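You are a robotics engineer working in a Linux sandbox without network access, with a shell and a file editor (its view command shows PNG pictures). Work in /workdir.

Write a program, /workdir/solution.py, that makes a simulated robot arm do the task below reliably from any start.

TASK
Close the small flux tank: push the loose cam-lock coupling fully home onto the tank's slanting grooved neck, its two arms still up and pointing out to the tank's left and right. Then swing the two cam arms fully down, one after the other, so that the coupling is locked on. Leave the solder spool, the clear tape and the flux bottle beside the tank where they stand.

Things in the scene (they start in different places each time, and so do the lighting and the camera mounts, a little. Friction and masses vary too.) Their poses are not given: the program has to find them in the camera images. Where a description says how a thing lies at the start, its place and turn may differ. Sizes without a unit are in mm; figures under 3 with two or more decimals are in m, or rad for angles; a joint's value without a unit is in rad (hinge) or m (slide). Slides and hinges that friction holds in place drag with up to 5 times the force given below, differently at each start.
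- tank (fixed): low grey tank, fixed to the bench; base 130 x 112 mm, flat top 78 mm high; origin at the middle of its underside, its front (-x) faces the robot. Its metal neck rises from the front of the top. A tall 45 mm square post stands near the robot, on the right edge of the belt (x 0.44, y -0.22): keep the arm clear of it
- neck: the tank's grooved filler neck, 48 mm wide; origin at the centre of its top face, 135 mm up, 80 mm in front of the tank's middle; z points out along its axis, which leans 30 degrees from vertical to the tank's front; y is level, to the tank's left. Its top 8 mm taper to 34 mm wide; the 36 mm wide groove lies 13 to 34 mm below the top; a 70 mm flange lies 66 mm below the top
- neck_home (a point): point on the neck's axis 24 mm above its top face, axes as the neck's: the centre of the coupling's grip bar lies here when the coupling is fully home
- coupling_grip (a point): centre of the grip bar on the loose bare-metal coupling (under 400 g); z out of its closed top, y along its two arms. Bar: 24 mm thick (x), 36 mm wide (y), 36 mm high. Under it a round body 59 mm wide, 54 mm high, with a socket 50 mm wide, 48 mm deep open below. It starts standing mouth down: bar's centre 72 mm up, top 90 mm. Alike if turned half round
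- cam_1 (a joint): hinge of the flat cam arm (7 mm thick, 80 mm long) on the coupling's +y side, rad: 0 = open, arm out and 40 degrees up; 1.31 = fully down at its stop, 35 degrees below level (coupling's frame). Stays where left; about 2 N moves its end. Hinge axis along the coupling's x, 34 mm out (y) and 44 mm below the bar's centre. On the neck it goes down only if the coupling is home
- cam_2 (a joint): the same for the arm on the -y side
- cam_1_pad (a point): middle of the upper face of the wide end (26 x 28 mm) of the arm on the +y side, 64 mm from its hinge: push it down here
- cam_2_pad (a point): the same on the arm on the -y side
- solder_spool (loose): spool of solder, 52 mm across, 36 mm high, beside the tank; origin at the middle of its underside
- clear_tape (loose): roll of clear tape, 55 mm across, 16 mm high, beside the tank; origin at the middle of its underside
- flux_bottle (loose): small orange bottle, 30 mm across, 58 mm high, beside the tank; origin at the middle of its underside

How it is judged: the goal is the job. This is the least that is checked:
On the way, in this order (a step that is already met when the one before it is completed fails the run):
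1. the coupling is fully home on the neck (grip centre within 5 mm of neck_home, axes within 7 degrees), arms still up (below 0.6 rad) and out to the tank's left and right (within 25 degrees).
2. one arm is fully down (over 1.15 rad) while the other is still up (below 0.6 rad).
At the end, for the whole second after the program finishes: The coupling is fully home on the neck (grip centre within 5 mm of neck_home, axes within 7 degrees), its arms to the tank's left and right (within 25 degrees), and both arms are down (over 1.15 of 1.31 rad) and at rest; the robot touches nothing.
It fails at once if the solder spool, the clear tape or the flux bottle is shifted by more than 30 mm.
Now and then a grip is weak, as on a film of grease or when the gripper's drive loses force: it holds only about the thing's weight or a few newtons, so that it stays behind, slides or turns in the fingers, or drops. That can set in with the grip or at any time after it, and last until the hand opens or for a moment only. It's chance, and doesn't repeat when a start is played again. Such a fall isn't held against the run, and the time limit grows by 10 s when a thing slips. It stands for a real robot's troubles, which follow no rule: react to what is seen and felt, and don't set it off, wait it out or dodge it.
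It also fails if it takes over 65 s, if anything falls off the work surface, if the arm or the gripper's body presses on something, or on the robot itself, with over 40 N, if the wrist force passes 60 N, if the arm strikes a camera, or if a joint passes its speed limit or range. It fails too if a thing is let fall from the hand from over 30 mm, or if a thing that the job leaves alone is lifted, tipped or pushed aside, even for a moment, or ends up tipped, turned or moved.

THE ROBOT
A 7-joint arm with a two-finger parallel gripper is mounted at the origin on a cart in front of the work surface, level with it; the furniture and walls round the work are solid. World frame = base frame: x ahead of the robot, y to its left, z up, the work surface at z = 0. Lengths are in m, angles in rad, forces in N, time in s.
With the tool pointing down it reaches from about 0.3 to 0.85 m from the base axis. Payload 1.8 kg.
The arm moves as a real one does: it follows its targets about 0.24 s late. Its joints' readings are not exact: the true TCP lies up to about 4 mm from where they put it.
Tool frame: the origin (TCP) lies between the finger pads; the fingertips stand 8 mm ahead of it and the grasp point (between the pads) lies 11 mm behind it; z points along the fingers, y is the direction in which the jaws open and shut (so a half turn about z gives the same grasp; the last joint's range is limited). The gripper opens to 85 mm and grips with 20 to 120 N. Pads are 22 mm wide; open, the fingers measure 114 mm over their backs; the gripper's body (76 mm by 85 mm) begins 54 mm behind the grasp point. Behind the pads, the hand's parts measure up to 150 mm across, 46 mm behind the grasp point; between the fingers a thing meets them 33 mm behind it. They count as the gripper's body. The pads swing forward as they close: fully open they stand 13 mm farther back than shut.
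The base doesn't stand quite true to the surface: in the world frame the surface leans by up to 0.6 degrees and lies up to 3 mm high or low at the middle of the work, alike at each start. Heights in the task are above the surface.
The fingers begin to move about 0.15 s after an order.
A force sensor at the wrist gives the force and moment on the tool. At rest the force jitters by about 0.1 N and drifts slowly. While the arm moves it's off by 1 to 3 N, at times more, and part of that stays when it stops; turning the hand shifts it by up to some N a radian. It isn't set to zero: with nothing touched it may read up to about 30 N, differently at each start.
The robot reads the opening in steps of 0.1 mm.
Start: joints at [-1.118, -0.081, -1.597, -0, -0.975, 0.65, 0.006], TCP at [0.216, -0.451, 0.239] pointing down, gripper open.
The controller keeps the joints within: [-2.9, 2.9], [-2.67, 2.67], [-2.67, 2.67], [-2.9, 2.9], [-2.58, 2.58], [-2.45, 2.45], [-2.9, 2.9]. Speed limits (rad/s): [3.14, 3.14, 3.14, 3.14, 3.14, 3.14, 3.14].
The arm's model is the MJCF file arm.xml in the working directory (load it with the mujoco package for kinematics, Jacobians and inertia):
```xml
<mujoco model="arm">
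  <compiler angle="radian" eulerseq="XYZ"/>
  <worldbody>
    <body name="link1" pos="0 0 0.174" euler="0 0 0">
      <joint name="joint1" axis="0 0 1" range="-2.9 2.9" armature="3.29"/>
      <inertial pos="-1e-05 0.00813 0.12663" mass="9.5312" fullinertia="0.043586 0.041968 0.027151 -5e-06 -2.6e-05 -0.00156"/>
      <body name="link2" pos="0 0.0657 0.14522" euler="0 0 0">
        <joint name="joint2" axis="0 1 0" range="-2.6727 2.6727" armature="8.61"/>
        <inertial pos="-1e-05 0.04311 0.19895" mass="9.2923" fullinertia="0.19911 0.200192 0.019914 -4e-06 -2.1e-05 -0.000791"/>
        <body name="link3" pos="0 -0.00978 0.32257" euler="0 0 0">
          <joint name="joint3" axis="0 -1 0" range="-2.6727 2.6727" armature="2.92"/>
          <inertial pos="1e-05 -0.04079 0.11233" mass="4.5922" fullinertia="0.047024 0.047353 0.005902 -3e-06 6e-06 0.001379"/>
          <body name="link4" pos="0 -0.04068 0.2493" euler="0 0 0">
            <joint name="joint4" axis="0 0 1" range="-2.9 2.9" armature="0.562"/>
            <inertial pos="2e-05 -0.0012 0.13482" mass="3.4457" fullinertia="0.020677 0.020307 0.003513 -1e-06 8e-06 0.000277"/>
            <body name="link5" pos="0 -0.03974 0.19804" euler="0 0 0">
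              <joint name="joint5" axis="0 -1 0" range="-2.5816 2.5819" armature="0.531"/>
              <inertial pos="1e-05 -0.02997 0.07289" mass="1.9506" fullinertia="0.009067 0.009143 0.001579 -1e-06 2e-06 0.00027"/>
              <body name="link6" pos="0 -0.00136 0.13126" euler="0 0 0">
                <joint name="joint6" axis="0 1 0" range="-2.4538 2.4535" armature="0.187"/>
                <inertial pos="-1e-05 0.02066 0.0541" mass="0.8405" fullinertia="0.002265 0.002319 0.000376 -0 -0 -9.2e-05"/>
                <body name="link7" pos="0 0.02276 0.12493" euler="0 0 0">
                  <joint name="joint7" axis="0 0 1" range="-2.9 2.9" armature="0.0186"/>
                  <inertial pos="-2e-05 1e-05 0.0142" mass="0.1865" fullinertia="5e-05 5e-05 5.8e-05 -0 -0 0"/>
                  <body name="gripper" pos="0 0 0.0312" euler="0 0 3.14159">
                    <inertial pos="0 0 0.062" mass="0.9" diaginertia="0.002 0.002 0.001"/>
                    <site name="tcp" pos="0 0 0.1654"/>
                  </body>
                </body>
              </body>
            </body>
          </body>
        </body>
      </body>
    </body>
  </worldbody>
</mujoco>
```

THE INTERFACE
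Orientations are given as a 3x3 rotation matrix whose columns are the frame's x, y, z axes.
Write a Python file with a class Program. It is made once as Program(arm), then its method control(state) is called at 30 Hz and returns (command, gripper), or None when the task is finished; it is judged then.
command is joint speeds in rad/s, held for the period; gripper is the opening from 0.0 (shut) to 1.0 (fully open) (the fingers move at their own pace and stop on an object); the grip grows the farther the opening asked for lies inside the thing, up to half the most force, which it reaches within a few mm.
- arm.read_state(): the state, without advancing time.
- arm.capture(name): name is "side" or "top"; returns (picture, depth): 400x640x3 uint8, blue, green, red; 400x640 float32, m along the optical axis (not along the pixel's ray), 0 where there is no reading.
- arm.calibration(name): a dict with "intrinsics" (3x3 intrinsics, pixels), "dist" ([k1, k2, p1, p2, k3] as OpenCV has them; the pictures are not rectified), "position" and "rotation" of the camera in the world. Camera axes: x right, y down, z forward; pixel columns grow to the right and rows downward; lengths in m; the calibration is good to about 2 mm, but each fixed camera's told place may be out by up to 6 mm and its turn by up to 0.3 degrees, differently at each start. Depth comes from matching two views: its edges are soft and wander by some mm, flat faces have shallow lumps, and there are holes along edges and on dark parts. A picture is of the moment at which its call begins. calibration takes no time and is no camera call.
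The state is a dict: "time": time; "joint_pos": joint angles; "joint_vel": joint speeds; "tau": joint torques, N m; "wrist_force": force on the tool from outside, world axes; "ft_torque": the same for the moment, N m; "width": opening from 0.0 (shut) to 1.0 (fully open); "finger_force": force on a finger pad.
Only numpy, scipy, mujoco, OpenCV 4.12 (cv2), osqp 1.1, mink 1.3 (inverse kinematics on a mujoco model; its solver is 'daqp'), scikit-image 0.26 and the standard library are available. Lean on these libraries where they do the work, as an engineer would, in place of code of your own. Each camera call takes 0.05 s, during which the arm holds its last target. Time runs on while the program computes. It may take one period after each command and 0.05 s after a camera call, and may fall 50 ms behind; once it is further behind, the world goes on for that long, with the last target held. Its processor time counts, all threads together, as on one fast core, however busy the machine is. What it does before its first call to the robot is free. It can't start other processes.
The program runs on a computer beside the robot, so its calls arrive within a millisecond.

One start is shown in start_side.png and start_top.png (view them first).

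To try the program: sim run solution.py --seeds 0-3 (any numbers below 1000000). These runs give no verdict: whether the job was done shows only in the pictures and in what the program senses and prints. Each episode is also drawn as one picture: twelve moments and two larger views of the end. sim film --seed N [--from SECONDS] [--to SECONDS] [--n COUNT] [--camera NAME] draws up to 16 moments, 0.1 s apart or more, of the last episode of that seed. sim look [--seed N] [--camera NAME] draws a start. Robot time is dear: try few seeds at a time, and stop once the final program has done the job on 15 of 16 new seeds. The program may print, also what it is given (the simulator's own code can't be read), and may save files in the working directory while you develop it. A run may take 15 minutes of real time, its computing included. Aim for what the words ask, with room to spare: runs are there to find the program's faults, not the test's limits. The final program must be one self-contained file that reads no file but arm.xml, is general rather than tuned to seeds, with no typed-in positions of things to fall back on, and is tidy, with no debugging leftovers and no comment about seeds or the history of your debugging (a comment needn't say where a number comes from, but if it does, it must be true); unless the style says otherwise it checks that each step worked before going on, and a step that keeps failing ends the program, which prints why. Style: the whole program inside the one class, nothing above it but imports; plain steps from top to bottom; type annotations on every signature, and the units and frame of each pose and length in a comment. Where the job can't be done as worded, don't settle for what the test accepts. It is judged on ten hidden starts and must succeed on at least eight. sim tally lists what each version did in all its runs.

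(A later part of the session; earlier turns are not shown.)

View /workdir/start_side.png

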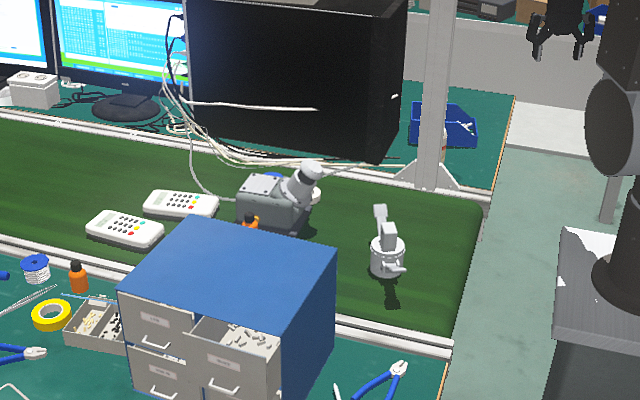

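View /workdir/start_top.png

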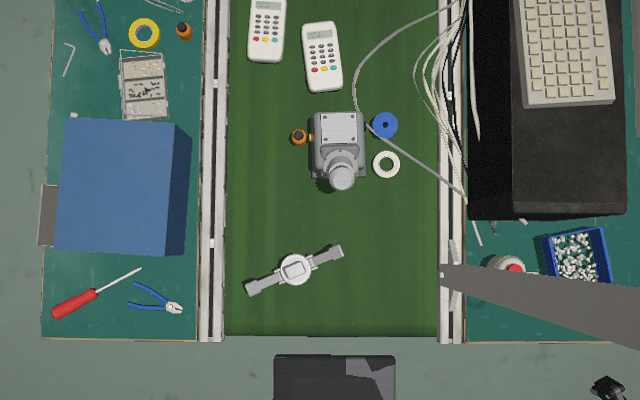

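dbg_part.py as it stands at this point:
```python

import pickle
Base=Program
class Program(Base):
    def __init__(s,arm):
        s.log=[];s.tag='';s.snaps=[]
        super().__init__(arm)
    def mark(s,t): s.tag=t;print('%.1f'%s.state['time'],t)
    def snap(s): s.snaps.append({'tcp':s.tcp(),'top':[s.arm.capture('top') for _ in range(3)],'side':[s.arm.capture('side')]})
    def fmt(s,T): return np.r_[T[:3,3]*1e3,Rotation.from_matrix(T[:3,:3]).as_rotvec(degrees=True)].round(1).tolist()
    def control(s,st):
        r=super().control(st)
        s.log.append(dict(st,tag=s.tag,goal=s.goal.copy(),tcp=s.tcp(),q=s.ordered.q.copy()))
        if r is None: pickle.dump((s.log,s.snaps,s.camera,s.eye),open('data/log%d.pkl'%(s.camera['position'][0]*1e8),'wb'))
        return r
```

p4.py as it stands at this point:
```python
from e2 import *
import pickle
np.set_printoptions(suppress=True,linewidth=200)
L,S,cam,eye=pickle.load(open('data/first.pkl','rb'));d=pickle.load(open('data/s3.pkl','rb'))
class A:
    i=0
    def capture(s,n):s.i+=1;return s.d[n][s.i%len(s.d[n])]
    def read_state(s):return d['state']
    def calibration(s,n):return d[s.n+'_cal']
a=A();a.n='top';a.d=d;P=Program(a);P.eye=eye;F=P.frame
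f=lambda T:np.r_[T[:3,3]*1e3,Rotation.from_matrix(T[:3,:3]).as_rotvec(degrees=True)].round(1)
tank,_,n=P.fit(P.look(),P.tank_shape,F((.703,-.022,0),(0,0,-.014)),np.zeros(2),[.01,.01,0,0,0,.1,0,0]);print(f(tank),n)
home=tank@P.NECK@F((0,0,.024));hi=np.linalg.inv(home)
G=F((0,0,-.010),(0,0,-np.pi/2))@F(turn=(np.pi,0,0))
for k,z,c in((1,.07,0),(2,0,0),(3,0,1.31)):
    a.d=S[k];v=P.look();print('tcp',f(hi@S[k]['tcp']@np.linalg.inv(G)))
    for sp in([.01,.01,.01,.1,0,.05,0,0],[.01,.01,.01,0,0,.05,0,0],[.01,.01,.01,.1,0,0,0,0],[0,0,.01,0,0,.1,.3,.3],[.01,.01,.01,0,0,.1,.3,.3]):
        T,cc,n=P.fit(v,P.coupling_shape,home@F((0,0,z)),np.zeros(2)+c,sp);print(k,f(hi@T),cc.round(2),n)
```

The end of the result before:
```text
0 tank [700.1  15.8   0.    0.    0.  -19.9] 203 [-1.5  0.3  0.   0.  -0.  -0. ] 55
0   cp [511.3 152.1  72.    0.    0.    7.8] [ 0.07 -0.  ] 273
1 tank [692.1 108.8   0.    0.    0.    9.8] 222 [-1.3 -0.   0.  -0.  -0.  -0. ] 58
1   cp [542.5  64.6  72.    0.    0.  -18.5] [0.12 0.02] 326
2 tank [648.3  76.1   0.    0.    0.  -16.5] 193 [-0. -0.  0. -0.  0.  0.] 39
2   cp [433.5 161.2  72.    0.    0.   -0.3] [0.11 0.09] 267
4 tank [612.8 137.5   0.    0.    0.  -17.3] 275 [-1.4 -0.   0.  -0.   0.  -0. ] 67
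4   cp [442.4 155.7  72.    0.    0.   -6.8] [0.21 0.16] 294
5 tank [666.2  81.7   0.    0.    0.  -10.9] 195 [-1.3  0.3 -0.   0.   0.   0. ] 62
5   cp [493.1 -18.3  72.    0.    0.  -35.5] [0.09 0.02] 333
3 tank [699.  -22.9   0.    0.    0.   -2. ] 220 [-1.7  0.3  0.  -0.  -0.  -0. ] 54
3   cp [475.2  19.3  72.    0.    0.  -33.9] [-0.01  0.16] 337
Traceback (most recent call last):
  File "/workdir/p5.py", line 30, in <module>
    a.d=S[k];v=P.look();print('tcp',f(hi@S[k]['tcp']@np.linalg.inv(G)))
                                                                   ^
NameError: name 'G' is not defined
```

```bash
cd /workdir; cat > solution.py <<'E'
from collections.abc import Callable, Generator, Sequence

import cv2
import mink
import mujoco
import numpy as np
from scipy import ndimage
from scipy.optimize import least_squares
from scipy.spatial.transform import Rotation
from skimage.measure import find_contours


class Program:
    """Push the cam-lock coupling onto the tank's neck, then swing its two arms down.

    Units are m, rad, N and s. Poses are 4 x 4 matrices. Frames:
      base      the world as the joint readings give it
      scene     the world as the top camera gives it, with the belt at z = 0
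      coupling  centre of the grip bar, z out of the top, y along the arms
      tank, neck, tool  as the task defines them
    Base and scene differ by some mm, which are measured on the way (self.offset).
    Each step is a generator that yields one command per control period.
    """

    PERIOD = 1 / 30  # s
    TRIES = 3  # of any one step
    STROKE = 0.085  # m, the jaws fully open
    BELT = ((0.26, -0.19), (0.85, 0.28))  # m, scene: x, y corners of the stretch searched
    POST_FACE = -0.1975  # m, base: y of the post's face towards the belt
    POST_GAP = 0.15  # m, kept from the wrist's centre to that face; its housing takes up 0.105
    WRIST = 0.322  # m, from the TCP back to the wrist's centre
    LOOKOUT = (0.30, -0.03, 0.24)  # m, base: TCP inside the post's radius, out of the camera's way
    STANDING = 0.072  # m, scene: height of the bar's centre with the coupling on the belt
    HINGE = (0.034, -0.044)  # m, coupling: y, z of a cam arm's hinge
    ARM_UP = np.radians(40)  # rad, coupling: slope of a fully open arm
    ARM_STOP = 1.31  # rad, hinge angle of an arm that is fully down
    HOVER = 0.085  # m, up the neck's axis from home: where the held coupling is looked at
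    GLOW = 0.0007  # m, how far outside bright metal its outline appears

    def __init__(self, arm: object) -> None:
        self.arm = arm
        self.state = arm.read_state()
        model = mujoco.MjModel.from_xml_path("arm.xml")
        self.ordered, self.measured = mink.Configuration(model), mink.Configuration(model)
        self.reach = mink.FrameTask("tcp", "site", position_cost=1.0, orientation_cost=0.3)
        self.posture = mink.PostureTask(model, cost=0.003, gain=0.02)
        self.posture.set_target(self.state["joint_pos"])
        self.limits = [mink.ConfigurationLimit(model, min_distance_from_limits=0.05),
                       mink.VelocityLimit(model, {f"joint{k}": 2.2 for k in range(1, 8)})]
        self.goal = self.tcp()  # m, base: the TCP pose last ordered
        self.opening = self.STROKE  # m, the jaw opening ordered

        self.camera = arm.calibration("top")
        self.eye = np.array(self.camera["position"])  # m, scene: the camera's centre
        self.pixel_rays = self.rays(np.dstack(np.meshgrid(np.arange(640), np.arange(400))))

        self.neck = self.frame((-0.08, 0, 0.135), (0, -np.pi / 6, 0))  # m, tank: the neck's pose
        self.tank = np.eye(4)  # m, scene: the tank's pose, once seen
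        self.home = np.eye(4)  # m, scene: the coupling's pose when fully home, once seen
        self.cams = np.zeros(2)  # rad, hinge angles of the +y and -y arms as last seen
        self.offset = np.zeros(3)  # m, what to add to a scene position to get it in base
        self.steps = self.run()

    def control(self, state: dict) -> tuple[np.ndarray, float] | None:
        self.state = state
        try:
            return next(self.steps, None)
        except RuntimeError as reason:
            print(f"Stopped: {reason}")
            return None

    # ------------------------------------------------------------------ the job

    def run(self) -> Generator:
        view = self.look()
        self.level_belt(view)
        self.find_tank(view)
        coupling = self.find_standing(view)  # m, scene
        if coupling is None:
            raise RuntimeError("no coupling is seen standing on the belt")
        yield from self.settle()
        yield from self.go_to_lookout()
        yield from self.put_on_neck(coupling)
        coupling = yield from self.confirm_home()
        yield from self.lock(coupling)
        print("Done: the coupling is home and both arms are down.")

    def put_on_neck(self, coupling: np.ndarray) -> Generator:
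        """Take the standing coupling (m, scene) to the neck; fetch it again if it is lost."""
        for _ in range(self.TRIES):
            coupling = yield from self.make_room(coupling)
            grasp = self.grasp(coupling, crosswise=False)  # m, coupling
            if (yield from self.pick(coupling, grasp)) and (yield from self.mount(grasp)):
                return
            print("The coupling is not in the hand: looking for it.")
            yield from self.go_to_lookout()
            yield from self.wait(0.3)
            view = self.look()
            coupling = self.find_standing(view)
            if coupling is None and self.find_mounted(view) is not None:
                return
            if coupling is None:
                raise RuntimeError("the coupling fell and no longer stands mouth down")
        raise RuntimeError("the coupling cannot be held")

    def make_room(self, coupling: np.ndarray) -> Generator:
        """If the neck is in the knuckles' way, draw the coupling back in a crosswise grip.

        Takes and returns the coupling's pose (m, scene).
        """
        straight, cross = self.grasp(coupling, False), self.grasp(coupling, True)  # m, coupling
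        if self.room(coupling @ straight) > min(0.018, self.room(coupling @ cross)):
            return coupling
        if (yield from self.straddle(coupling, cross, 0.070)) and (yield from self.grip(0.036)):
            for back in np.arange(0.02, 0.10, 0.01):  # m, towards the robot
                moved = self.frame((-back, 0, 0)) @ coupling  # m, scene
                if self.room(moved @ straight) > 0.025:
                    break
            coupling, down = moved, self.frame((-back, 0, 0)) @ self.goal  # m, scene and base
            yield from self.move(self.frame((-back / 2, 0, 0.008)) @ self.goal)
            yield from self.move(down)
            yield from self.wait(0.2)
        self.opening = 0.060
        yield from self.wait(0.3)
        yield from self.move(self.frame((0, 0, 0.05)) @ self.goal)
        return coupling

    def pick(self, coupling: np.ndarray, grasp: np.ndarray) -> Generator:
        """Lift the coupling (m, scene) in a grasp (m, coupling); returns whether it came along.

        The fingertips rest on the round body: that measures the belt's height and lets them push.
        """
        if not (yield from self.straddle(coupling, grasp, 0.060)):
            return False
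        self.opening = 0.026  # m, centres the bar but lets the fingers slide down it
        yield from self.wait(0.6)
        touch = self.to_base(coupling) @ grasp  # m, base
        if not (yield from self.probe([(self.frame((0, 0, -0.01)) @ touch, 0.009)], 5.0)):
            return False
        self.offset[2] += self.tcp()[2, 3] - touch[2, 3]
        yield from self.step(self.frame((0, 0, 0.003)) @ self.goal)
        if not (yield from self.grip(0.024)):
            self.opening = 0.060
            yield from self.wait(0.4)
            return False
        yield from self.move(self.frame((0, 0, 0.17)) @ self.goal, 0.18)
        return self.holding(0.024)

    def straddle(self, coupling: np.ndarray, grasp: np.ndarray, opening: float) -> Generator:
        """Lower the open jaws (m) round the bar; returns whether they got there untouched.

        coupling is in m, scene; the hand stops 8 mm above the grasp (m, coupling).
        """
        self.opening = opening
        low = self.frame((0, 0, 0.008)) @ self.to_base(coupling) @ grasp  # m, base
        rise = np.clip(self.goal[2, 3] - low[2, 3], 0.045, 0.12)  # m, fingertips over what they pass
        yield from self.move(self.frame((0, 0, rise)) @ low)
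        yield from self.move(self.frame((0, 0, 0.032)) @ low)
        yield from self.wait(0.2)
        return not (yield from self.probe([(low, 0.04)], 10.0))

    def mount(self, grasp: np.ndarray) -> Generator:
        """Push the coupling (grasp: m, coupling) onto the neck and let go; False if it is lost."""
        for _ in range(self.TRIES):
            yield from self.move(self.on_axis(self.HOVER) @ grasp, 0.18)
            yield from self.wait(0.5)
            if not self.holding(0.024):
                return False
            held = self.aim(grasp)  # m, coupling
            yield from self.move(self.on_axis(0.053) @ held, 0.1)
            yield from self.wait(0.5)
            short = yield from self.push_home(held)  # m
            if not self.holding(0.024):
                return False
            if short < 0.025:
                self.register(self.home, self.tcp() @ np.linalg.inv(grasp))
                yield from self.let_go()
                return True
            print("The socket missed the neck: aiming again.")
        raise RuntimeError("the socket does not go onto the neck")

    def aim(self, grasp: np.ndarray) -> np.ndarray:
        """Look at the held coupling; update the offset and return the grasp (m, coupling) as it is."""
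        carried = self.tcp() @ np.linalg.inv(grasp)  # m, base: the coupling, had it not slipped
        expected = self.frame(-self.offset) @ carried  # m, scene
        view = self.look()
        fits = [self.fit(view, self.coupling_shape, expected @ self.frame((0, 0, -slide)),
                         self.cams, "x y z roll") for slide in (0.0, 0.02)]
        seen, _, support = fits[np.argmax([fit[2] for fit in fits])]  # m, scene
        if support < 80:
            print("The held coupling is poorly seen: going by touch.")
            return grasp
        if abs(seen[2, 3] - expected[2, 3]) < 0.006 and abs(seen[:3, 2] @ expected[:3, 1]) < 0.06:
            seen = self.fit(view, self.coupling_shape, expected, self.cams, "x y z")[0]
            seen[2, 3] = expected[2, 3]  # the joints know the height better than the camera
        else:
            print("The coupling has moved in the fingers: allowing for it.")
        self.register(seen, carried)
        return np.linalg.inv(self.to_base(seen)) @ self.tcp()

    def push_home(self, grasp: np.ndarray) -> Generator:
        """Push down the neck's axis, giving way sideways and circling if the rim catches.

        grasp is in m, coupling. Returns how far (m) short of home the coupling stopped.
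        """
        axes, rest = self.home[:3, :3], (yield from self.wait(0.15))  # rest: N, base
        to_home, to_bar = np.linalg.inv(self.on_axis(0.0)), np.linalg.inv(grasp)
        deepest, stalled, circle = np.inf, 0.0, np.zeros(2)  # m; s; m, neck
        for _ in range(round(12 / self.PERIOD)):
            force = (self.state["wrist_force"] - rest) @ axes  # N, neck
            short = (to_home @ self.tcp() @ to_bar)[2, 3]  # m
            if short < deepest - 0.001:
                deepest, stalled = short, 0.0
            elif force[2] > 6:
                stalled += self.PERIOD
            patience = 0.4 if short < 0.005 else 1.8 if short < 0.036 else 4.0  # s
            if stalled > patience or short < -0.035 or not self.holding(0.024):
                break
            before, phase = circle, 2 * np.pi * stalled
            circle = 0.004 * max(stalled - 0.5, 0) * np.array([np.cos(phase), np.sin(phase)])
            give = 0.001 * (force[:2] - np.clip(force[:2], -1.5, 1.5)) * self.PERIOD  # m, neck
            speed = (0.015 if short > 0.008 else 0.007) * np.clip(1 - force[2] / 13, -1, 1)  # m/s
            shift = np.r_[circle - before if stalled > 0.5 else give, -speed * self.PERIOD]
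            yield from self.step(self.frame(axes @ shift) @ self.goal)
        return short

    def let_go(self) -> Generator:
        """Open the jaws and back off along the neck until the camera has a clear view."""
        self.opening = 0.055
        yield from self.wait(0.4)
        yield from self.move(self.frame(0.075 * self.home[:3, 2]) @ self.goal)
        yield from self.wait(0.2)

    def confirm_home(self) -> Generator:
        """See that the coupling is home, pushing it again if not; returns its pose (m, scene)."""
        for _ in range(self.TRIES):
            coupling = self.find_mounted(self.look())
            if coupling is None:
                raise RuntimeError("the coupling is not seen on the neck")
            error = np.linalg.inv(self.home) @ coupling  # m, neck
            if error[2, 3] < 0.007 and abs(error[1, 0]) < 0.2:
                return self.home @ self.frame(turn=(0, 0, np.arcsin(error[1, 0])))
            print("The coupling is not home yet: pushing it again.")
            grasp = self.grasp(self.home, crosswise=False)  # m, coupling
            hold = self.to_base(coupling) @ grasp  # m, base
            self.opening = 0.055
            yield from self.move(self.frame(0.06 * self.home[:3, 2]) @ hold)
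            yield from self.wait(0.3)
            yield from self.probe([(self.frame(0.006 * self.home[:3, 2]) @ hold, 0.04)], 8.0)
            if (yield from self.grip(0.024)):
                held = np.linalg.inv(self.to_base(coupling)) @ self.goal  # m, coupling
                yield from self.move(self.on_axis(error[2, 3]) @ held)
                yield from self.push_home(held)
            yield from self.let_go()
        raise RuntimeError("the coupling does not go fully home")

    def lock(self, coupling: np.ndarray) -> Generator:
        """Swing down the arms of the coupling (m, scene) in turn, and see that they stay down."""
        self.opening = 0.0
        clear = self.on_axis(0.10) @ self.grasp(self.home, crosswise=False)  # m, base
        down = np.zeros(2, bool)
        for attempt in range(self.TRIES):
            for k in np.flatnonzero(~down):
                down[k] = yield from self.swing(self.to_base(coupling), (1, -1)[k], 18.0 + 5 * attempt)
            yield from self.move(clear)
            yield from self.wait(0.3)
            _, self.cams, _ = self.fit(self.look(), self.coupling_shape, coupling,
                                       np.full(2, self.ARM_STOP), "x y cam1 cam2")
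            down &= self.cams > 1.05
            if down.all():
                return
            print("An arm is not fully down: pushing it again.")
        raise RuntimeError("a cam arm does not go fully down")

    def swing(self, coupling: np.ndarray, side: int, force: float) -> Generator:
        """Push the arm on one side (+1, -1) of the coupling (m, base) down with the shut fingers.

        Stops at the given force (N); returns whether that was met at the depth of the arm's stop.
        """
        def fingertip(out: float, up: float, lean: float) -> np.ndarray:
            """TCP pose (m, base) for a fingertip place (m, coupling) and a lean to the left (rad)."""
            return (coupling @ self.frame((-0.004, side * out, up), (-lean, 0.3, 0))
                    @ self.frame((0, 0, 0.008), (0, 0, -np.pi / 2)) @ self.frame(turn=(np.pi, 0, 0)))

        lean = self.lean_off_post(fingertip(0.095, 0.035, 0.0))
        yield from self.move(fingertip(0.080, 0.032, lean))
        yield from self.wait(0.3)
        met = yield from self.probe([(fingertip(0.080, 0.010, lean), 0.05),
                                     (fingertip(0.094, -0.040, lean), 0.035),
                                     (fingertip(0.094, -0.062, lean), 0.035),
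                                     (fingertip(0.094, -0.100, lean), 0.012)], force)
        depth = (np.linalg.inv(coupling) @ self.tcp() @ [0, 0, 0.008, 1])[2]  # m, coupling
        yield from self.move(fingertip(0.090, 0.045, lean))
        return met and depth < -0.062

    def go_to_lookout(self) -> Generator:
        """Rise over the things on the belt and draw the hand in towards the robot."""
        pose = self.goal.copy()  # m, base
        if pose[2, 3] < self.LOOKOUT[2] - 0.02:
            yield from self.move(self.frame((0, 0, self.LOOKOUT[2] - pose[2, 3])) @ pose)
        heading = np.arctan2(pose[1, 0], pose[0, 0])  # rad, base
        yield from self.move(self.frame(self.LOOKOUT, (0, 0, heading))
                             @ self.frame(turn=(np.pi, 0, 0)), 0.35)

    # ------------------------------------------------------------------ placing the hand

    def grasp(self, coupling: np.ndarray, crosswise: bool) -> np.ndarray:
        """TCP pose (m, coupling) on the bar of a coupling (m, scene), fingertips on its body.

        The jaws close on the bar's broad faces, or on its narrow ones if crosswise.
        """
        hand = (self.frame((0, 0, -0.010), (0, 0, 0 if crosswise else -np.pi / 2))
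                @ self.frame(turn=(np.pi, 0, 0)))
        if crosswise:
            return hand
        lean = max(self.lean_off_post(coupling @ hand), self.lean_off_post(self.on_axis(self.HOVER) @ hand))
        return self.frame((0, 0, 0.011 * lean), (-lean, 0, 0)) @ hand  # 0.011 m: half a pad's width

    def lean_off_post(self, tcp: np.ndarray) -> float:
        """Lean to the left (rad) that keeps the wrist off the post at a TCP pose (m, base)."""
        wrist = tcp[:3, 3] - self.WRIST * tcp[:3, 2]  # m, base
        return float(np.clip((self.POST_FACE + self.POST_GAP - wrist[1]) / self.WRIST, 0, 0.35))

    def room(self, tcp: np.ndarray) -> float:
        """Least gap (m) between the tank and the open hand coming down to a TCP pose (m, scene)."""
        corners = [(0.0, 0.075), (0.014, 0.075), (0.020, 0.050), (0.030, 0.030), (0.040, 0.0)]  # m, tool
        rim = np.array([(i * x, j * y, -z, 1) for x, y in corners for i in (1, -1) for j in (1, -1)
                        for z in np.arange(0.035, 0.10, 0.01)])
        return self.tank_shape((np.linalg.inv(self.tank) @ tcp @ rim.T)[:3], self.cams).min()

    def register(self, seen: np.ndarray, carried: np.ndarray) -> None:
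        """Set the offset's x, y so that the z axes of two poses (m, scene and base) coincide."""
        gap, axis = carried[:3, 3] - seen[:3, 3], seen[:3, 2]
        self.offset = gap - axis * (gap[2] - self.offset[2]) / axis[2]

    def to_base(self, pose: np.ndarray) -> np.ndarray:
        """A pose (m, scene) in the base frame."""
        return self.frame(self.offset) @ pose

    def on_axis(self, height: float) -> np.ndarray:
        """The coupling's pose (m, base) at a height (m) up the neck's axis from home."""
        return self.to_base(self.home) @ self.frame((0, 0, height))

    @staticmethod
    def frame(shift: Sequence[float] = (0, 0, 0), turn: Sequence[float] = (0, 0, 0)) -> np.ndarray:
        """Pose from a shift (m) and a rotation vector (rad), both in the parent frame."""
        pose = np.eye(4)
        pose[:3, :3] = Rotation.from_rotvec(turn).as_matrix()
        pose[:3, 3] = shift
        return pose

    # ------------------------------------------------------------------ moving

    def tcp(self) -> np.ndarray:
        """The TCP's pose (m, base) from the joint readings."""
        self.measured.update(self.state["joint_pos"])
        return self.measured.get_transform_frame_to_world("tcp", "site").as_matrix()

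    def step(self, goal: np.ndarray) -> Generator:
        """Order the TCP to a nearby pose (m, base) in one period."""
        self.goal = goal
        self.reach.set_target(mink.SE3.from_matrix(goal))
        speeds = mink.solve_ik(self.ordered, [self.reach, self.posture], self.PERIOD, "daqp",
                               limits=self.limits)
        self.ordered.integrate_inplace(speeds, self.PERIOD)
        yield speeds, self.opening / self.STROKE

    def wait(self, seconds: float) -> Generator:
        """Hold still; returns the mean wrist force (N, base) over that time."""
        forces = []
        for _ in range(round(seconds / self.PERIOD)):
            yield np.zeros(7), self.opening / self.STROKE
            forces.append(self.state["wrist_force"])
        return np.mean(forces, axis=0)

    def settle(self) -> Generator:
        """Let the arm come to rest, then count all orders from where it stands."""
        yield from self.wait(0.6)
        self.ordered.update(self.state["joint_pos"])
        self.goal = self.tcp()

    def between(self, start: np.ndarray, end: np.ndarray, share: float) -> np.ndarray:
        """The pose a share (0 to 1) of the straight way between two poses (m, base)."""
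        change = np.linalg.inv(start) @ end
        turn = Rotation.from_matrix(change[:3, :3]).as_rotvec()
        return start @ self.frame(share * change[:3, 3], share * turn)

    def move(self, goal: np.ndarray, speed: float = 0.25) -> Generator:
        """Take the TCP straight to a pose (m, base) at about a speed (m/s), easing in and out."""
        start = self.goal
        angle = Rotation.from_matrix(start[:3, :3].T @ goal[:3, :3]).magnitude()
        seconds = 0.3 + max(np.linalg.norm((goal - start)[:3, 3]) / speed, angle / 1.0)
        for s in np.linspace(0, 1, round(seconds / self.PERIOD) + 1)[1:]:
            yield from self.step(self.between(start, goal, s * s * (3 - 2 * s)))

    def probe(self, path: list[tuple[np.ndarray, float]], force: float) -> Generator:
        """Follow (pose: m, base; speed: m/s) legs until a force (N) resists; returns whether it did."""
        rest = yield from self.wait(0.1)
        for goal, speed in path:
            start = self.goal
            count = np.linalg.norm((goal - start)[:3, 3]) / speed / self.PERIOD
            for share in np.linspace(0, 1, int(count) + 2)[1:]:
                yield from self.step(self.between(start, goal, share))
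                if np.linalg.norm(self.state["wrist_force"] - rest) > force:
                    return True
        return False

    def grip(self, thickness: float) -> Generator:
        """Shut the jaws; returns whether they stopped on something of that thickness (m)."""
        seconds = 0.4 + (self.opening - thickness) / 0.12
        self.opening = 0.0
        yield from self.wait(seconds)
        return self.holding(thickness)

    def holding(self, thickness: float) -> bool:
        """Whether the jaws stand apart by that thickness (m)."""
        return abs(self.state["width"] * self.STROKE - thickness) < 0.004

    # ------------------------------------------------------------------ seeing

    def rays(self, pixels: np.ndarray) -> np.ndarray:
        """Directions (scene, per m of depth) through the top camera's (column, row) pixels."""
        flat = cv2.undistortPoints(pixels.reshape(-1, 1, 2).astype(float),
                                   self.camera["intrinsics"], self.camera["dist"])[:, 0]
        rays = np.c_[flat, np.ones(len(flat))] @ self.camera["rotation"].T
        return rays.reshape(*pixels.shape[:-1], 3)

    def look(self) -> dict[str, np.ndarray]:
        """Average a few top pictures into points (m, scene), a metal mask and its outline's rays."""
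        pictures, depths = zip(*(self.arm.capture("top") for _ in range(3)))
        blue, green, red = np.mean(pictures, axis=0, dtype=np.float32).transpose(2, 0, 1)
        readings = np.count_nonzero(depths, axis=0)
        depth = np.sum(depths, axis=0) / np.where(readings >= 2, readings, np.nan)  # m
        colour = np.maximum(2 * green - red - blue, abs(red - blue)) / (red + green + blue + 1)
        metal = np.minimum(0.12 - colour, (green - 55) / 255)  # positive where grey and not black
        outline = np.vstack(find_contours(metal, 0.0))[:, ::-1]
        return {"points": self.eye + self.pixel_rays * depth[..., None],
                "metal": metal > 0, "outline": self.rays(outline)}

    def over_belt(self, points: np.ndarray) -> np.ndarray:
        """Which points (m, scene) lie over the stretch of belt that is searched."""
        return np.all((points[..., :2] > self.BELT[0]) & (points[..., :2] < self.BELT[1]), axis=-1)

    def level_belt(self, view: dict[str, np.ndarray]) -> None:
        """Correct the camera's height, and this view, so that the belt lies at z = 0."""
        height = np.median(view["points"][self.over_belt(view["points"]) & ~view["metal"], 2])  # m
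        self.eye[2] -= height
        view["points"][..., 2] -= height

    def blobs(self, view: dict[str, np.ndarray], mask: np.ndarray, height: float) -> list[np.ndarray]:
        """Points (m, scene) of each large metal thing in a pixel mask that has about that height (m)."""
        points = view["points"]
        raised = mask & view["metal"] & (points[..., 2] > 0.022)
        labels, _ = ndimage.label(ndimage.binary_closing(raised))
        large = np.flatnonzero(np.bincount(labels.ravel())[1:] > 500) + 1
        blobs = [points[raised & (labels == k)] for k in large]
        return [blob for blob in blobs if abs(np.percentile(blob[:, 2], 97) - height) < 0.014]

    def find_tank(self, view: dict[str, np.ndarray]) -> None:
        """Set self.tank and self.home: the turn from the whole tank, the place from its neck."""
        for blob in self.blobs(view, self.over_belt(view["points"]), 0.137):
            top = blob[blob[:, 2] > 0.12].mean(axis=0)  # m, scene: the neck's head
            back = np.median(blob[blob[:, 2] > 0.07], axis=0) - top  # m, scene: towards the middle
            guess = (self.frame((*top[:2], 0), (0, 0, np.arctan2(back[1], back[0])))
                     @ self.frame((0.075, 0, 0)))
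            self.tank, _, support = self.fit(view, self.tank_shape, guess, self.cams, "x y yaw")
            if support > 100:
                neck = self.fit(view, self.neck_shape, self.tank @ self.neck, self.cams, "x y")[0]
                self.home = neck @ self.frame((0, 0, 0.024))
                return
        raise RuntimeError("the tank is not seen")

    def find_standing(self, view: dict[str, np.ndarray]) -> np.ndarray | None:
        """Pose (m, scene) of the coupling if it stands on the belt; also sets self.cams."""
        mask = self.over_belt(view["points"])
        local = (view["points"][mask] - self.tank[:3, 3]) @ self.tank[:3, :3]  # m, tank
        mask[mask.copy()] = self.tank_shape(local.T, self.cams) > 0.012
        for blob in self.blobs(view, mask, 0.088):
            middle = blob[blob[:, 2] > 0.04, :2].mean(axis=0)  # m, scene
            along = np.linalg.eigh(np.cov(blob[:, :2].T))[1][:, 1]  # scene: the arms' direction
            yaw = np.arctan2(along[1], along[0]) % np.pi - np.pi / 2
            guess = self.frame((*middle, self.STANDING), (0, 0, yaw))
            pose, cams, support = self.fit(view, self.coupling_shape, guess, self.cams,
                                           "x y yaw cam1 cam2")
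            if support > 140:
                self.cams = cams
                return pose
        return None

    def find_mounted(self, view: dict[str, np.ndarray]) -> np.ndarray | None:
        """Pose (m, scene) of the coupling if it sits on the neck, home or not."""
        fits = [self.fit(view, self.coupling_shape, self.home @ self.frame((0, 0, height)),
                         self.cams, "z yaw") for height in (0.0, 0.025)]
        pose, _, support = fits[np.argmax([fit[2] for fit in fits])]
        return pose if support > 80 else None

    def fit(self, view: dict[str, np.ndarray], shape: Callable, pose: np.ndarray,
            cams: np.ndarray, unknowns: str) -> tuple[np.ndarray, np.ndarray, int]:
        """Fit a solid so that the depth points lie on it and the outline's rays graze it.

        pose (m, scene) and cams (rad) are the first guess; unknowns names what may change, along
        or about the solid's own axes. Returns pose, cams and the number of rays that agree.
        """
        free = np.isin("x y z roll pitch yaw cam1 cam2".split(), unknowns.split())
        scale = np.array([0.01] * 3 + [0.1] * 5)[free]  # m and rad: likely size of each error
        points = view["points"][ndimage.binary_erosion(view["metal"], iterations=3)][::3]
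        points = points[np.linalg.norm(points - pose[:3, 3], axis=1) < 0.2]  # m, scene
        rays = view["outline"] / np.linalg.norm(view["outline"], axis=1, keepdims=True)
        rays = rays[np.linalg.norm(np.cross(rays, pose[:3, 3] - self.eye), axis=1) < 0.14]
        ranges = np.linalg.norm(pose[:3, 3] - self.eye) + np.arange(-0.15, 0.11, 0.003)  # m

        def unpack(x: np.ndarray) -> tuple[np.ndarray, np.ndarray]:
            change = np.zeros(8)
            change[free] = x * scale
            return pose @ self.frame(change[:3], change[3:6]), cams + change[6:]

        def distance(x: np.ndarray, where: np.ndarray) -> np.ndarray:
            moved, angles = unpack(x)
            local = moved[:3, :3].T @ (where.reshape(-1, 3) - moved[:3, 3]).T
            return shape(local, angles).reshape(where.shape[:-1])

        def miss(x: np.ndarray, grazing: np.ndarray) -> np.ndarray:
            return distance(x, grazing).min(axis=1) - self.GLOW

        def residuals(x: np.ndarray, surface: np.ndarray, grazing: np.ndarray,
                      gate: float) -> np.ndarray:
            return np.r_[distance(x, surface) / 0.005, miss(x, grazing) / (gate / 3), x / 3]

        x = np.zeros(len(scale))
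        for gate in (0.016, 0.007, 0.003):  # m, how far from the solid a ray still counts
            along = distance(x, self.eye + rays[:, None] * ranges[:, None])
            close = np.abs(along.min(axis=1)) < gate
            reach = ranges[along[close].argmin(axis=1), None] + np.linspace(-1.5, 1.5, 9) * gate
            grazing = self.eye + rays[close, None] * reach[..., None]  # m, scene
            surface = points[np.abs(distance(x, points)) < gate + 0.005]  # m, scene
            x = least_squares(residuals, x, args=(surface, grazing, gate), loss="cauchy",
                              max_nfev=12, ftol=1e-3).x
        return *unpack(x), np.count_nonzero(np.abs(miss(x, grazing)) < 0.0015)

    # ------------------------------------------------------------------ shapes

    @staticmethod
    def solid(gaps: Sequence[np.ndarray], rounding: float = 0.0015) -> np.ndarray:
        """Signed distance (m) to a rounded box or cylinder, from the distances outside its faces (m)."""
        gaps = np.array(gaps) + rounding
        return np.sqrt((np.maximum(gaps, 0) ** 2).sum(0)) + np.minimum(gaps.max(0), 0) - rounding

    def neck_shape(self, points: np.ndarray, _cams: np.ndarray) -> np.ndarray:
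        """Signed distance (m) from 3 x n points (m, neck) to the neck."""
        r, z = np.hypot(points[0], points[1]), points[2]
        taper = (8 * (r - 0.017) + 7 * z) / np.hypot(8, 7)
        return np.min([
            np.maximum(self.solid([r - 0.024, abs(z + 0.0065) - 0.0065], 0.0005), taper),  # head
            self.solid([r - 0.018, abs(z + 0.024) - 0.020]),  # groove
            self.solid([r - 0.024, abs(z + 0.050) - 0.016]),  # stem
        ], axis=0)

    def tank_shape(self, points: np.ndarray, cams: np.ndarray) -> np.ndarray:
        """Signed distance (m) from 3 x n points (m, tank) to the tank with its neck."""
        x, y, z = points
        neck = self.neck[:3, :3].T @ (points - self.neck[:3, 3:])  # m, neck
        return np.min([
            self.solid([abs(x) - 0.065, abs(y) - 0.056, abs(z) - 0.004]),  # base
            self.solid([abs(x) - 0.062, abs(y) - 0.0485, abs(z) - 0.076], 0.01),  # body
            self.solid([np.hypot(neck[0], neck[1]) - 0.035, abs(neck[2] + 0.076) - 0.01]),  # flange
            self.neck_shape(neck, cams),
        ], axis=0)

    def coupling_shape(self, points: np.ndarray, cams: np.ndarray) -> np.ndarray:
        """Signed distance (m) from 3 x n points (m, coupling) to the coupling; cams in rad."""
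        x, y, z = points
        slope = self.ARM_UP - np.where(y > 0, cams[0], cams[1])
        out, up = abs(y) - self.HINGE[0], z - self.HINGE[1]  # m, from the nearer hinge
        cos, sin = np.cos(slope), np.sin(slope)
        along, across = out * cos + up * sin, abs(up * cos - out * sin) - 0.0035
        return np.min([
            self.solid([abs(x) - 0.012, abs(y) - 0.018, abs(z + 0.01) - 0.028]),  # bar
            self.solid([np.hypot(x, y) - 0.030, abs(z + 0.045) - 0.027]),  # body
            self.solid([abs(x) - 0.015, abs(y) - 0.041, abs(up) - 0.008]),  # hinge lugs
            self.solid([abs(x) - 0.0085, abs(along - 0.035) - 0.035, across]),  # arm
            self.solid([abs(x) - 0.013, abs(along - 0.066) - 0.014, across]),  # its wide end
        ], axis=0)
E
cat > dbg_part.py <<'E'

import pickle
Base=Program
def fmt(T): return np.r_[T[:3,3]*1e3,Rotation.from_matrix(T[:3,:3]).as_rotvec(degrees=True)].round(1).tolist()
class Program(Base):
    def __init__(s,arm):
        s.log=[];s.tag='';s.views=[]
        super().__init__(arm)
    def look(s):
        v=super().look();s.views.append({k:(x.astype('f4') if k!='metal' else x) for k,x in v.items()});return v
    def fit(s,v,sh,p,c,u):
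        r=super().fit(v,sh,p,c,u);print('  fit',sh.__name__[:4],u,fmt(r[0]) if 'x y yaw' in u else fmt(np.linalg.inv(p)@r[0]),r[1].round(2) if 'cam' in u else '',r[2]);return r
    def control(s,st):
        r=super().control(st)
        s.log.append(dict(st,tag=s.tag,goal=s.goal.copy(),tcp=s.tcp(),q=s.ordered.q.copy()))
        if r is None or abs(st['time']-64)<.017: pickle.dump((s.log,[],s.camera,(s.eye,s.views,s.tank,s.home)),open('data/log%d.pkl'%(s.camera['position'][0]*1e8),'wb'));print('log',int(s.camera['position'][0]*1e8))
        return r
def wrap(n):
    def g(s,*a):
        old=s.tag;s.tag=n;i=len(s.log);t=s.state['time'];f0=s.state['wrist_force']
        r=yield from getattr(Base,n)(s,*a)
        s.tag=old;L=s.log[i:]
        if L:
            ex=''
            if n=='swing':ex='depth %.1f'%(1e3*min((np.linalg.inv(a[0])@l['tcp']@[0,0,.008,1])[2] for l in L))
            if n=='mount':ex='minff %.0f'%min([l['finger_force'] for l in L[:-45]]+[99])
            if n=='pick':ex='lean %.2f ff %.0f'%(-a[1][1,2],L[-1]['finger_force'])
            print('%.1f-%.1f'%(t,s.state['time']),n,fmt(r) if np.ndim(r)==2 else np.round(r,4),'F %.0f'%max(np.linalg.norm(l['wrist_force']-f0) for l in L),'off',(s.offset*1e3).round(1),ex)
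        return r
    setattr(Program,n,g)
for n in 'make_room pick mount push_home swing'.split():wrap(n)
E
cat > kin.py <<'E'
from solution import *
import pickle,itertools
d=pickle.load(open('data/s3.pkl','rb'))
class A:
    def read_state(s):return dict(d['state'])
    def calibration(s,n):return d['top_cal']
class K(Program):
    def holding(s,t):return True
    def aim(s,g):return g
    def push_home(s,g):
        yield from s.move(s.on_axis(0)@g);return 0
    def probe(s,p,f):
        if f==5:p=[(s.frame((0,0,.01))@p[0][0],.02)]
        yield from super().probe(p,f);return f!=10
    def run(s):
        yield from s.settle();s.tag='go';yield from s.go_to_lookout();s.tag='put';yield from s.put_on_neck(s.cp)
        for k in(1,-1):s.tag='cam%d'%k;yield from s.swing(s.home,k,18)
        yield from s.move(s.on_axis(.1)@s.grasp(s.home,False))
th=np.linspace(0,6.28,24)
ring=lambda r,y:np.c_[r*np.cos(th),th*0+y,r*np.sin(th)]
for tx,ty,tyaw,cx,cy,cyaw in [(.61,-.03,12,.45,.1,0),(.66,-.03,12,.5,-.05,0),(.72,-.03,12,.48,-.09,10),(.61,-.03,-22,.44,-.09,-35),(.72,.14,-22,.55,-.09,40),(.61,.14,12,.42,.2,-45),(.61,.14,-22,.42,.2,45),(.66,0,0,.505,0,30),(.66,-.03,0,.505,-.06,-30)]:
    P=K(A());F=P.frame;P.tank=F((tx,ty,0),(0,0,np.radians(tyaw)));P.home=P.tank@P.neck@F((0,0,.024));P.cp=F((cx,cy,.072),(0,0,np.radians(cyaw)))
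    st=P.state;c={};Q=[];V=0;E=0
    while (r:=P.control(st)) is not None:
        st=dict(st,joint_pos=st['joint_pos']+r[0]/30);Q.append(st['joint_pos']);V=max(V,abs(r[0]).max());P.state=st;E=max(E,np.abs(P.tcp()-P.goal)[:3,3].max());D=P.measured.data
        pts=np.vstack([D.xpos[b]+ring(rr,y)@D.xmat[b].reshape(3,3).T for b,rr,y in((6,.04,-.082),(5,.052,-.062),(6,.04,-.04),(6,.04,.045),(5,.052,.1))])
        g=np.linalg.norm(np.maximum(abs(pts[:,:2]-[.44,-.22])-.0225,0),axis=1).min();t=getattr(P,'tag','go');c[t]=min(c.get(t,999),round(g*1e3))
    print(tx,ty,tyaw,cx,cy,cyaw,c,round(len(Q)/30,1),'v',round(V,1),'err',round(E*1e3,1),np.min(Q,0).round(1),np.max(Q,0).round(1))
E
OMP_NUM_THREADS=1 python kin.py
```

```text
0.61 -0.03 12 0.45 0.1 0 {'go': 103, 'put': 57, 'cam1': 70, 'cam-1': 38} 28.7 v 1.2 err 0.3 [-1.1 -0.7 -2.2 -0.4 -1.3  0.1  0. ] [ 0.3  0.  -1.6  0.1 -0.6  0.7  1.9]
0.66 -0.03 12 0.5 -0.05 0 {'go': 103, 'put': 42, 'cam1': 44, 'cam-1': 39} 34.5 v 1.4 err 0.3 [-1.1 -0.7 -2.1 -0.4 -1.3  0.1 -0.1] [ 0.1  0.2 -1.6  0.1 -0.6  0.7  1.6]
0.72 -0.03 12 0.48 -0.09 10 {'go': 103, 'put': 39, 'cam1': 40, 'cam-1': 37} 28.5 v 1.2 err 0.3 [-1.1 -0.7 -2.  -0.4 -1.3  0.1  0. ] [ 0.1  0.3 -1.6  0.  -0.6  0.7  1.6]
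0.61 -0.03 -22 0.44 -0.09 -35 {'go': 103, 'put': 32, 'cam1': 195, 'cam-1': 18} 28.7 v 1.2 err 0.3 [-1.1 -0.7 -2.2 -0.5 -1.3  0.3  0. ] [ 0.5  0.2 -1.6  0.  -0.7  0.7  2.5]
0.72 0.14 -22 0.55 -0.09 40 {'go': 103, 'put': 38, 'cam1': 350, 'cam-1': 198} 29.6 v 1.7 err 0.3 [-1.1 -0.7 -2.  -0.6 -1.3  0.4  0. ] [ 0.6  0.6 -1.2  0.  -0.6  0.7  2.8]
0.61 0.14 12 0.42 0.2 -45 {'go': 103, 'put': 105, 'cam1': 186, 'cam-1': 103} 29.4 v 1.7 err 0.3 [-1.1 -0.7 -2.2 -0.1 -1.3  0.1  0. ] [ 0.5  0.1 -1.6  0.  -0.7  0.7  2.8]
0.61 0.14 -22 0.42 0.2 45 {'go': 103, 'put': 105, 'cam1': 345, 'cam-1': 183} 29.4 v 1.6 err 0.3 [-1.1 -0.7 -2.1 -0.5 -1.3  0.3  0. ] [ 0.8  0.3 -1.6  0.  -0.7  0.7  2.8]
0.66 0 0 0.505 0 30 {'go': 103, 'put': 72, 'cam1': 94, 'cam-1': 46} 35.2 v 1.3 err 0.3 [-1.1 -0.7 -2.1 -0.2 -1.3  0.1 -0.5] [ 0.2  0.2 -1.6  0.  -0.7  0.7  1.8]
0.66 -0.03 0 0.505 -0.06 -30 {'go': 103, 'put': 46, 'cam1': 74, 'cam-1': 44} 28.7 v 1.2 err 0.3 [-1.1 -0.7 -2.1 -0.3 -1.3  0.1  0. ] [ 0.1  0.2 -1.6  0.  -0.7  0.7  2. ]
```

```bash
cd /workdir; python - <<'E'
s=open('solution.py').read()
for a,b in [
("        self.steps = self.run()","        self.turn = -np.pi / 2  # rad, coupling: the hand's turn about z when it holds the broad faces\n        self.steps = self.run()"),
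("            coupling = yield from self.make_room(coupling)\n","""            twist = np.arctan2(coupling[1, 0], coupling[0, 0]) - np.arctan2(*coupling[1::-1, 3])  # rad
            self.turn = np.pi / 2 if twist < -1.1 else -np.pi / 2  # keeps the last joint in range
            coupling = yield from self.make_room(coupling)
"""),
("(0, 0, 0.008), (0, 0, -np.pi / 2))","(0, 0, 0.008), (0, 0, self.turn))"),
("0 if crosswise else -np.pi / 2","0 if crosswise else self.turn"),
("fingertip(0.095, 0.035, 0.0)","fingertip(0.12, 0.035, 0.0)"),
("""        pose = self.goal.copy()  # m, base
        if pose[2, 3] < self.LOOKOUT[2] - 0.02:
            yield from self.move(self.frame((0, 0, self.LOOKOUT[2] - pose[2, 3])) @ pose)
        heading = np.arctan2(pose[1, 0], pose[0, 0])  # rad, base
        yield from self.move(self.frame(self.LOOKOUT, (0, 0, heading))
""","""        rise = self.LOOKOUT[2] - self.goal[2, 3]  # m
        if rise > 0.04:
            yield from self.move(self.frame((0, 0, rise)) @ self.goal)
        yield from self.move(self.frame(self.LOOKOUT, (0, 0, -1.0))
""")]:
    assert a in s,a;s=s.replace(a,b)
open('solution.py','w').write(s)
E
OMP_NUM_THREADS=1 python kin.py | cut -c1-200; cat solution.py dbg_part.py > exp.py; for s in 36 28 44 23; do sim run exp.py --seeds $s; done
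```

```text
0.61 -0.03 12 0.45 0.1 0 {'go': 103, 'put': 57, 'cam1': 70, 'cam-1': 38} 28.7 v 1.4 err 0.3 [-1.1 -0.7 -2.2 -0.4 -1.3  0.1  0. ] [ 0.3  0.  -1.6  0.1 -0.6  0.7  1.9]
0.66 -0.03 12 0.5 -0.05 0 {'go': 103, 'put': 42, 'cam1': 44, 'cam-1': 39} 34.4 v 1.4 err 0.3 [-1.1 -0.7 -2.1 -0.4 -1.3  0.1 -0.1] [ 0.1  0.2 -1.6  0.1 -0.6  0.7  1.6]
0.72 -0.03 12 0.48 -0.09 10 {'go': 103, 'put': 39, 'cam1': 40, 'cam-1': 37} 28.4 v 1.2 err 0.3 [-1.1 -0.7 -2.  -0.4 -1.3  0.1  0. ] [ 0.1  0.3 -1.6  0.  -0.6  0.7  1.6]
0.61 -0.03 -22 0.44 -0.09 -35 {'go': 103, 'put': 32, 'cam1': 195, 'cam-1': 38} 28.9 v 1.2 err 0.3 [-1.1 -0.7 -2.2 -0.5 -1.3  0.3  0. ] [ 0.5  0.2 -1.6  0.  -0.7  0.7  2.5]
0.72 0.14 -22 0.55 -0.09 40 {'go': 103, 'put': 38, 'cam1': 350, 'cam-1': 198} 29.6 v 1.7 err 0.3 [-1.1 -0.7 -2.  -0.6 -1.3  0.4  0. ] [ 0.6  0.6 -1.2  0.  -0.6  0.7  2.8]
0.61 0.14 12 0.42 0.2 -45 {'go': 103, 'put': 105, 'cam1': 186, 'cam-1': 103} 29.9 v 1.3 err 0.3 [-1.1 -0.7 -2.2 -0.1 -1.3  0.1 -1.8] [ 0.5  0.1 -1.6  0.  -0.7  0.7  0.9]
0.61 0.14 -22 0.42 0.2 45 {'go': 103, 'put': 105, 'cam1': 345, 'cam-1': 183} 29.4 v 1.6 err 0.3 [-1.1 -0.7 -2.1 -0.5 -1.3  0.3  0. ] [ 0.8  0.3 -1.6  0.  -0.7  0.7  2.8]
0.66 0 0 0.505 0 30 {'go': 103, 'put': 72, 'cam1': 94, 'cam-1': 69} 35.1 v 1.3 err 0.3 [-1.1 -0.7 -2.1 -0.3 -1.3  0.1 -0.5] [ 0.2  0.2 -1.6  0.  -0.7  0.7  1.8]
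0.66 -0.03 0 0.505 -0.06 -30 {'go': 103, 'put': 46, 'cam1': 74, 'cam-1': 63} 28.9 v 1.2 err 0.3 [-1.1 -0.7 -2.1 -0.4 -1.3  0.1  0. ] [ 0.1  0.2 -1.6  0.  -0.7  0.7  2. ]
seed 36: stopped at 11.34 s: the program stopped with an error, or used up its computing time (11.34 s, 0.19 s of it while the program computed)
  peaks (forces smoothed over 0.04 s; joint_speed as a share of its limit): {'wrist_N': 7.45, 'joint_speed': 0.39}
  printed:
    Traceback (most recent call last):
      File "/workdir/exp.py", line 598, in control
        r=super().control(st)
      File "/workdir/exp.py", line 68, in control
        return next(self.steps, None)
      File "/workdir/exp.py", line 84, in run
        yield from self.put_on_neck(coupling)
      File "/workdir/exp.py", line 96, in put_on_neck
        if (yield from self.pick(coupling, grasp)) and (yield from self.mount(grasp)):
            ^^^^^^^^^^^^^^^^^^^^^^^^^^^^^^^^^^^^^
      File "/workdir/exp.py", line 612, in g
        print('%.1f-%.1f'%(t,s.state['time']),n,fmt(r) if np.ndim(r)==2 else np.round(r,4),'F %.0f'%max(np.linalg.norm(l['wrist_force']-f0) for l in L),'off',(s.offset*1e3).round(1),ex)
                                                                             ~~~~~~~~^^^^^
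    numpy._core._exceptions._UFuncOutputCastingError: Cannot cast ufunc 'multiply' output from dtype('float64') to dtype('bool') with casting rule 'same_kind'
      fit tank x y yaw [568.7, 42.9, 0.0, 0.0, 0.0, -7.5]  244
      fit neck x y [-1.9, 0.2, 0.0, -0.0, 0.0, 0.0]  65
      fit coup x y yaw cam1 cam2 [421.5, 51.7, 72.0, 0.0, 0.0, 3.9] [0.14 0.08] 301
    2.4-8.1 make_room [371.5, 51.7, 72.0, 0.0, 0.0, 3.9] F 29 off [0. 0. 0.] 
seed 36 drawn, picture: /workdir/pics/film_8_36.png
1 run
seed 28: stopped at 7.97 s: the program stopped with an error, or used up its computing time (7.97 s, 0.12 s of it while the program computed)
  peaks (forces smoothed over 0.04 s; joint_speed as a share of its limit): {'wrist_N': 1.76, 'joint_speed': 0.36}
  printed:
    Traceback (most recent call last):
      File "/workdir/exp.py", line 598, in control
        r=super().control(st)
      File "/workdir/exp.py", line 68, in control
        return next(self.steps, None)
      File "/workdir/exp.py", line 84, in run
        yield from self.put_on_neck(coupling)
      File "/workdir/exp.py", line 96, in put_on_neck
        if (yield from self.pick(coupling, grasp)) and (yield from self.mount(grasp)):
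            ^^^^^^^^^^^^^^^^^^^^^^^^^^^^^^^^^^^^^
      File "/workdir/exp.py", line 612, in g
        print('%.1f-%.1f'%(t,s.state['time']),n,fmt(r) if np.ndim(r)==2 else np.round(r,4),'F %.0f'%max(np.linalg.norm(l['wrist_force']-f0) for l in L),'off',(s.offset*1e3).round(1),ex)
                                                                             ~~~~~~~~^^^^^
    numpy._core._exceptions._UFuncOutputCastingError: Cannot cast ufunc 'multiply' output from dtype('float64') to dtype('bool') with casting rule 'same_kind'
      fit tank x y yaw [682.4, 34.8, 0.0, 0.0, 0.0, -18.7]  235
      fit neck x y [-1.8, -0.1, -0.0, -0.0, -0.0, -0.0]  58
      fit coup x y yaw cam1 cam2 [493.0, -72.8, 72.0, 0.0, 0.0, 6.7] [0.01 0.05] 308
seed 28 drawn, picture: /workdir/pics/film_9_28.png
1 run
seed 44: stopped at 8.41 s: the program stopped with an error, or used up its computing time (8.41 s, 0.19 s of it while the program computed)
  peaks (forces smoothed over 0.04 s; joint_speed as a share of its limit): {'wrist_N': 1.64, 'joint_speed': 0.36}
  printed:
    Traceback (most recent call last):
      File "/workdir/exp.py", line 598, in control
        r=super().control(st)
      File "/workdir/exp.py", line 68, in control
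        return next(self.steps, None)
      File "/workdir/exp.py", line 84, in run
        yield from self.put_on_neck(coupling)
      File "/workdir/exp.py", line 96, in put_on_neck
        if (yield from self.pick(coupling, grasp)) and (yield from self.mount(grasp)):
            ^^^^^^^^^^^^^^^^^^^^^^^^^^^^^^^^^^^^^
      File "/workdir/exp.py", line 612, in g
        print('%.1f-%.1f'%(t,s.state['time']),n,fmt(r) if np.ndim(r)==2 else np.round(r,4),'F %.0f'%max(np.linalg.norm(l['wrist_force']-f0) for l in L),'off',(s.offset*1e3).round(1),ex)
                                                                             ~~~~~~~~^^^^^
    numpy._core._exceptions._UFuncOutputCastingError: Cannot cast ufunc 'multiply' output from dtype('float64') to dtype('bool') with casting rule 'same_kind'
      fit tank x y yaw [722.6, 6.8, 0.0, 0.0, 0.0, 10.4]  191
      fit neck x y [-1.4, 0.0, 0.0, 0.0, -0.0, 0.0]  53
      fit coup x y yaw cam1 cam2 [547.9, 95.2, 72.0, 0.0, 0.0, -10.1] [0.06 0.18] 282
seed 44 drawn, picture: /workdir/pics/film_10_44.png
1 run
seed 23: stopped at 14.23 s: the program stopped with an error, or used up its computing time (14.23 s, 0.18 s of it while the program computed)
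  peaks (forces smoothed over 0.04 s; joint_speed as a share of its limit): {'wrist_N': 13.11, 'joint_speed': 0.39}
  printed:
    Traceback (most recent call last):
      File "/workdir/exp.py", line 598, in control
        r=super().control(st)
      File "/workdir/exp.py", line 68, in control
        return next(self.steps, None)
      File "/workdir/exp.py", line 84, in run
        yield from self.put_on_neck(coupling)
      File "/workdir/exp.py", line 96, in put_on_neck
        if (yield from self.pick(coupling, grasp)) and (yield from self.mount(grasp)):
            ^^^^^^^^^^^^^^^^^^^^^^^^^^^^^^^^^^^^^
      File "/workdir/exp.py", line 612, in g
        print('%.1f-%.1f'%(t,s.state['time']),n,fmt(r) if np.ndim(r)==2 else np.round(r,4),'F %.0f'%max(np.linalg.norm(l['wrist_force']-f0) for l in L),'off',(s.offset*1e3).round(1),ex)
                                                                             ~~~~~~~~^^^^^
    numpy._core._exceptions._UFuncOutputCastingError: Cannot cast ufunc 'multiply' output from dtype('float64') to dtype('bool') with casting rule 'same_kind'
      fit tank x y yaw [640.5, -1.2, 0.0, 0.0, 0.0, -16.5]  229
      fit neck x y [-1.8, 0.1, -0.0, 0.0, 0.0, 0.0]  59
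      fit coup x y yaw cam1 cam2 [529.7, 86.2, 72.0, 0.0, 0.0, -17.4] [-0.03  0.16] 312
    2.4-8.1 make_room [459.7, 86.2, 72.0, 0.0, 0.0, -17.4] F 24 off [0. 0. 0.] 
seed 23 drawn, picture: /workdir/pics/film_11_23.png
1 run
```

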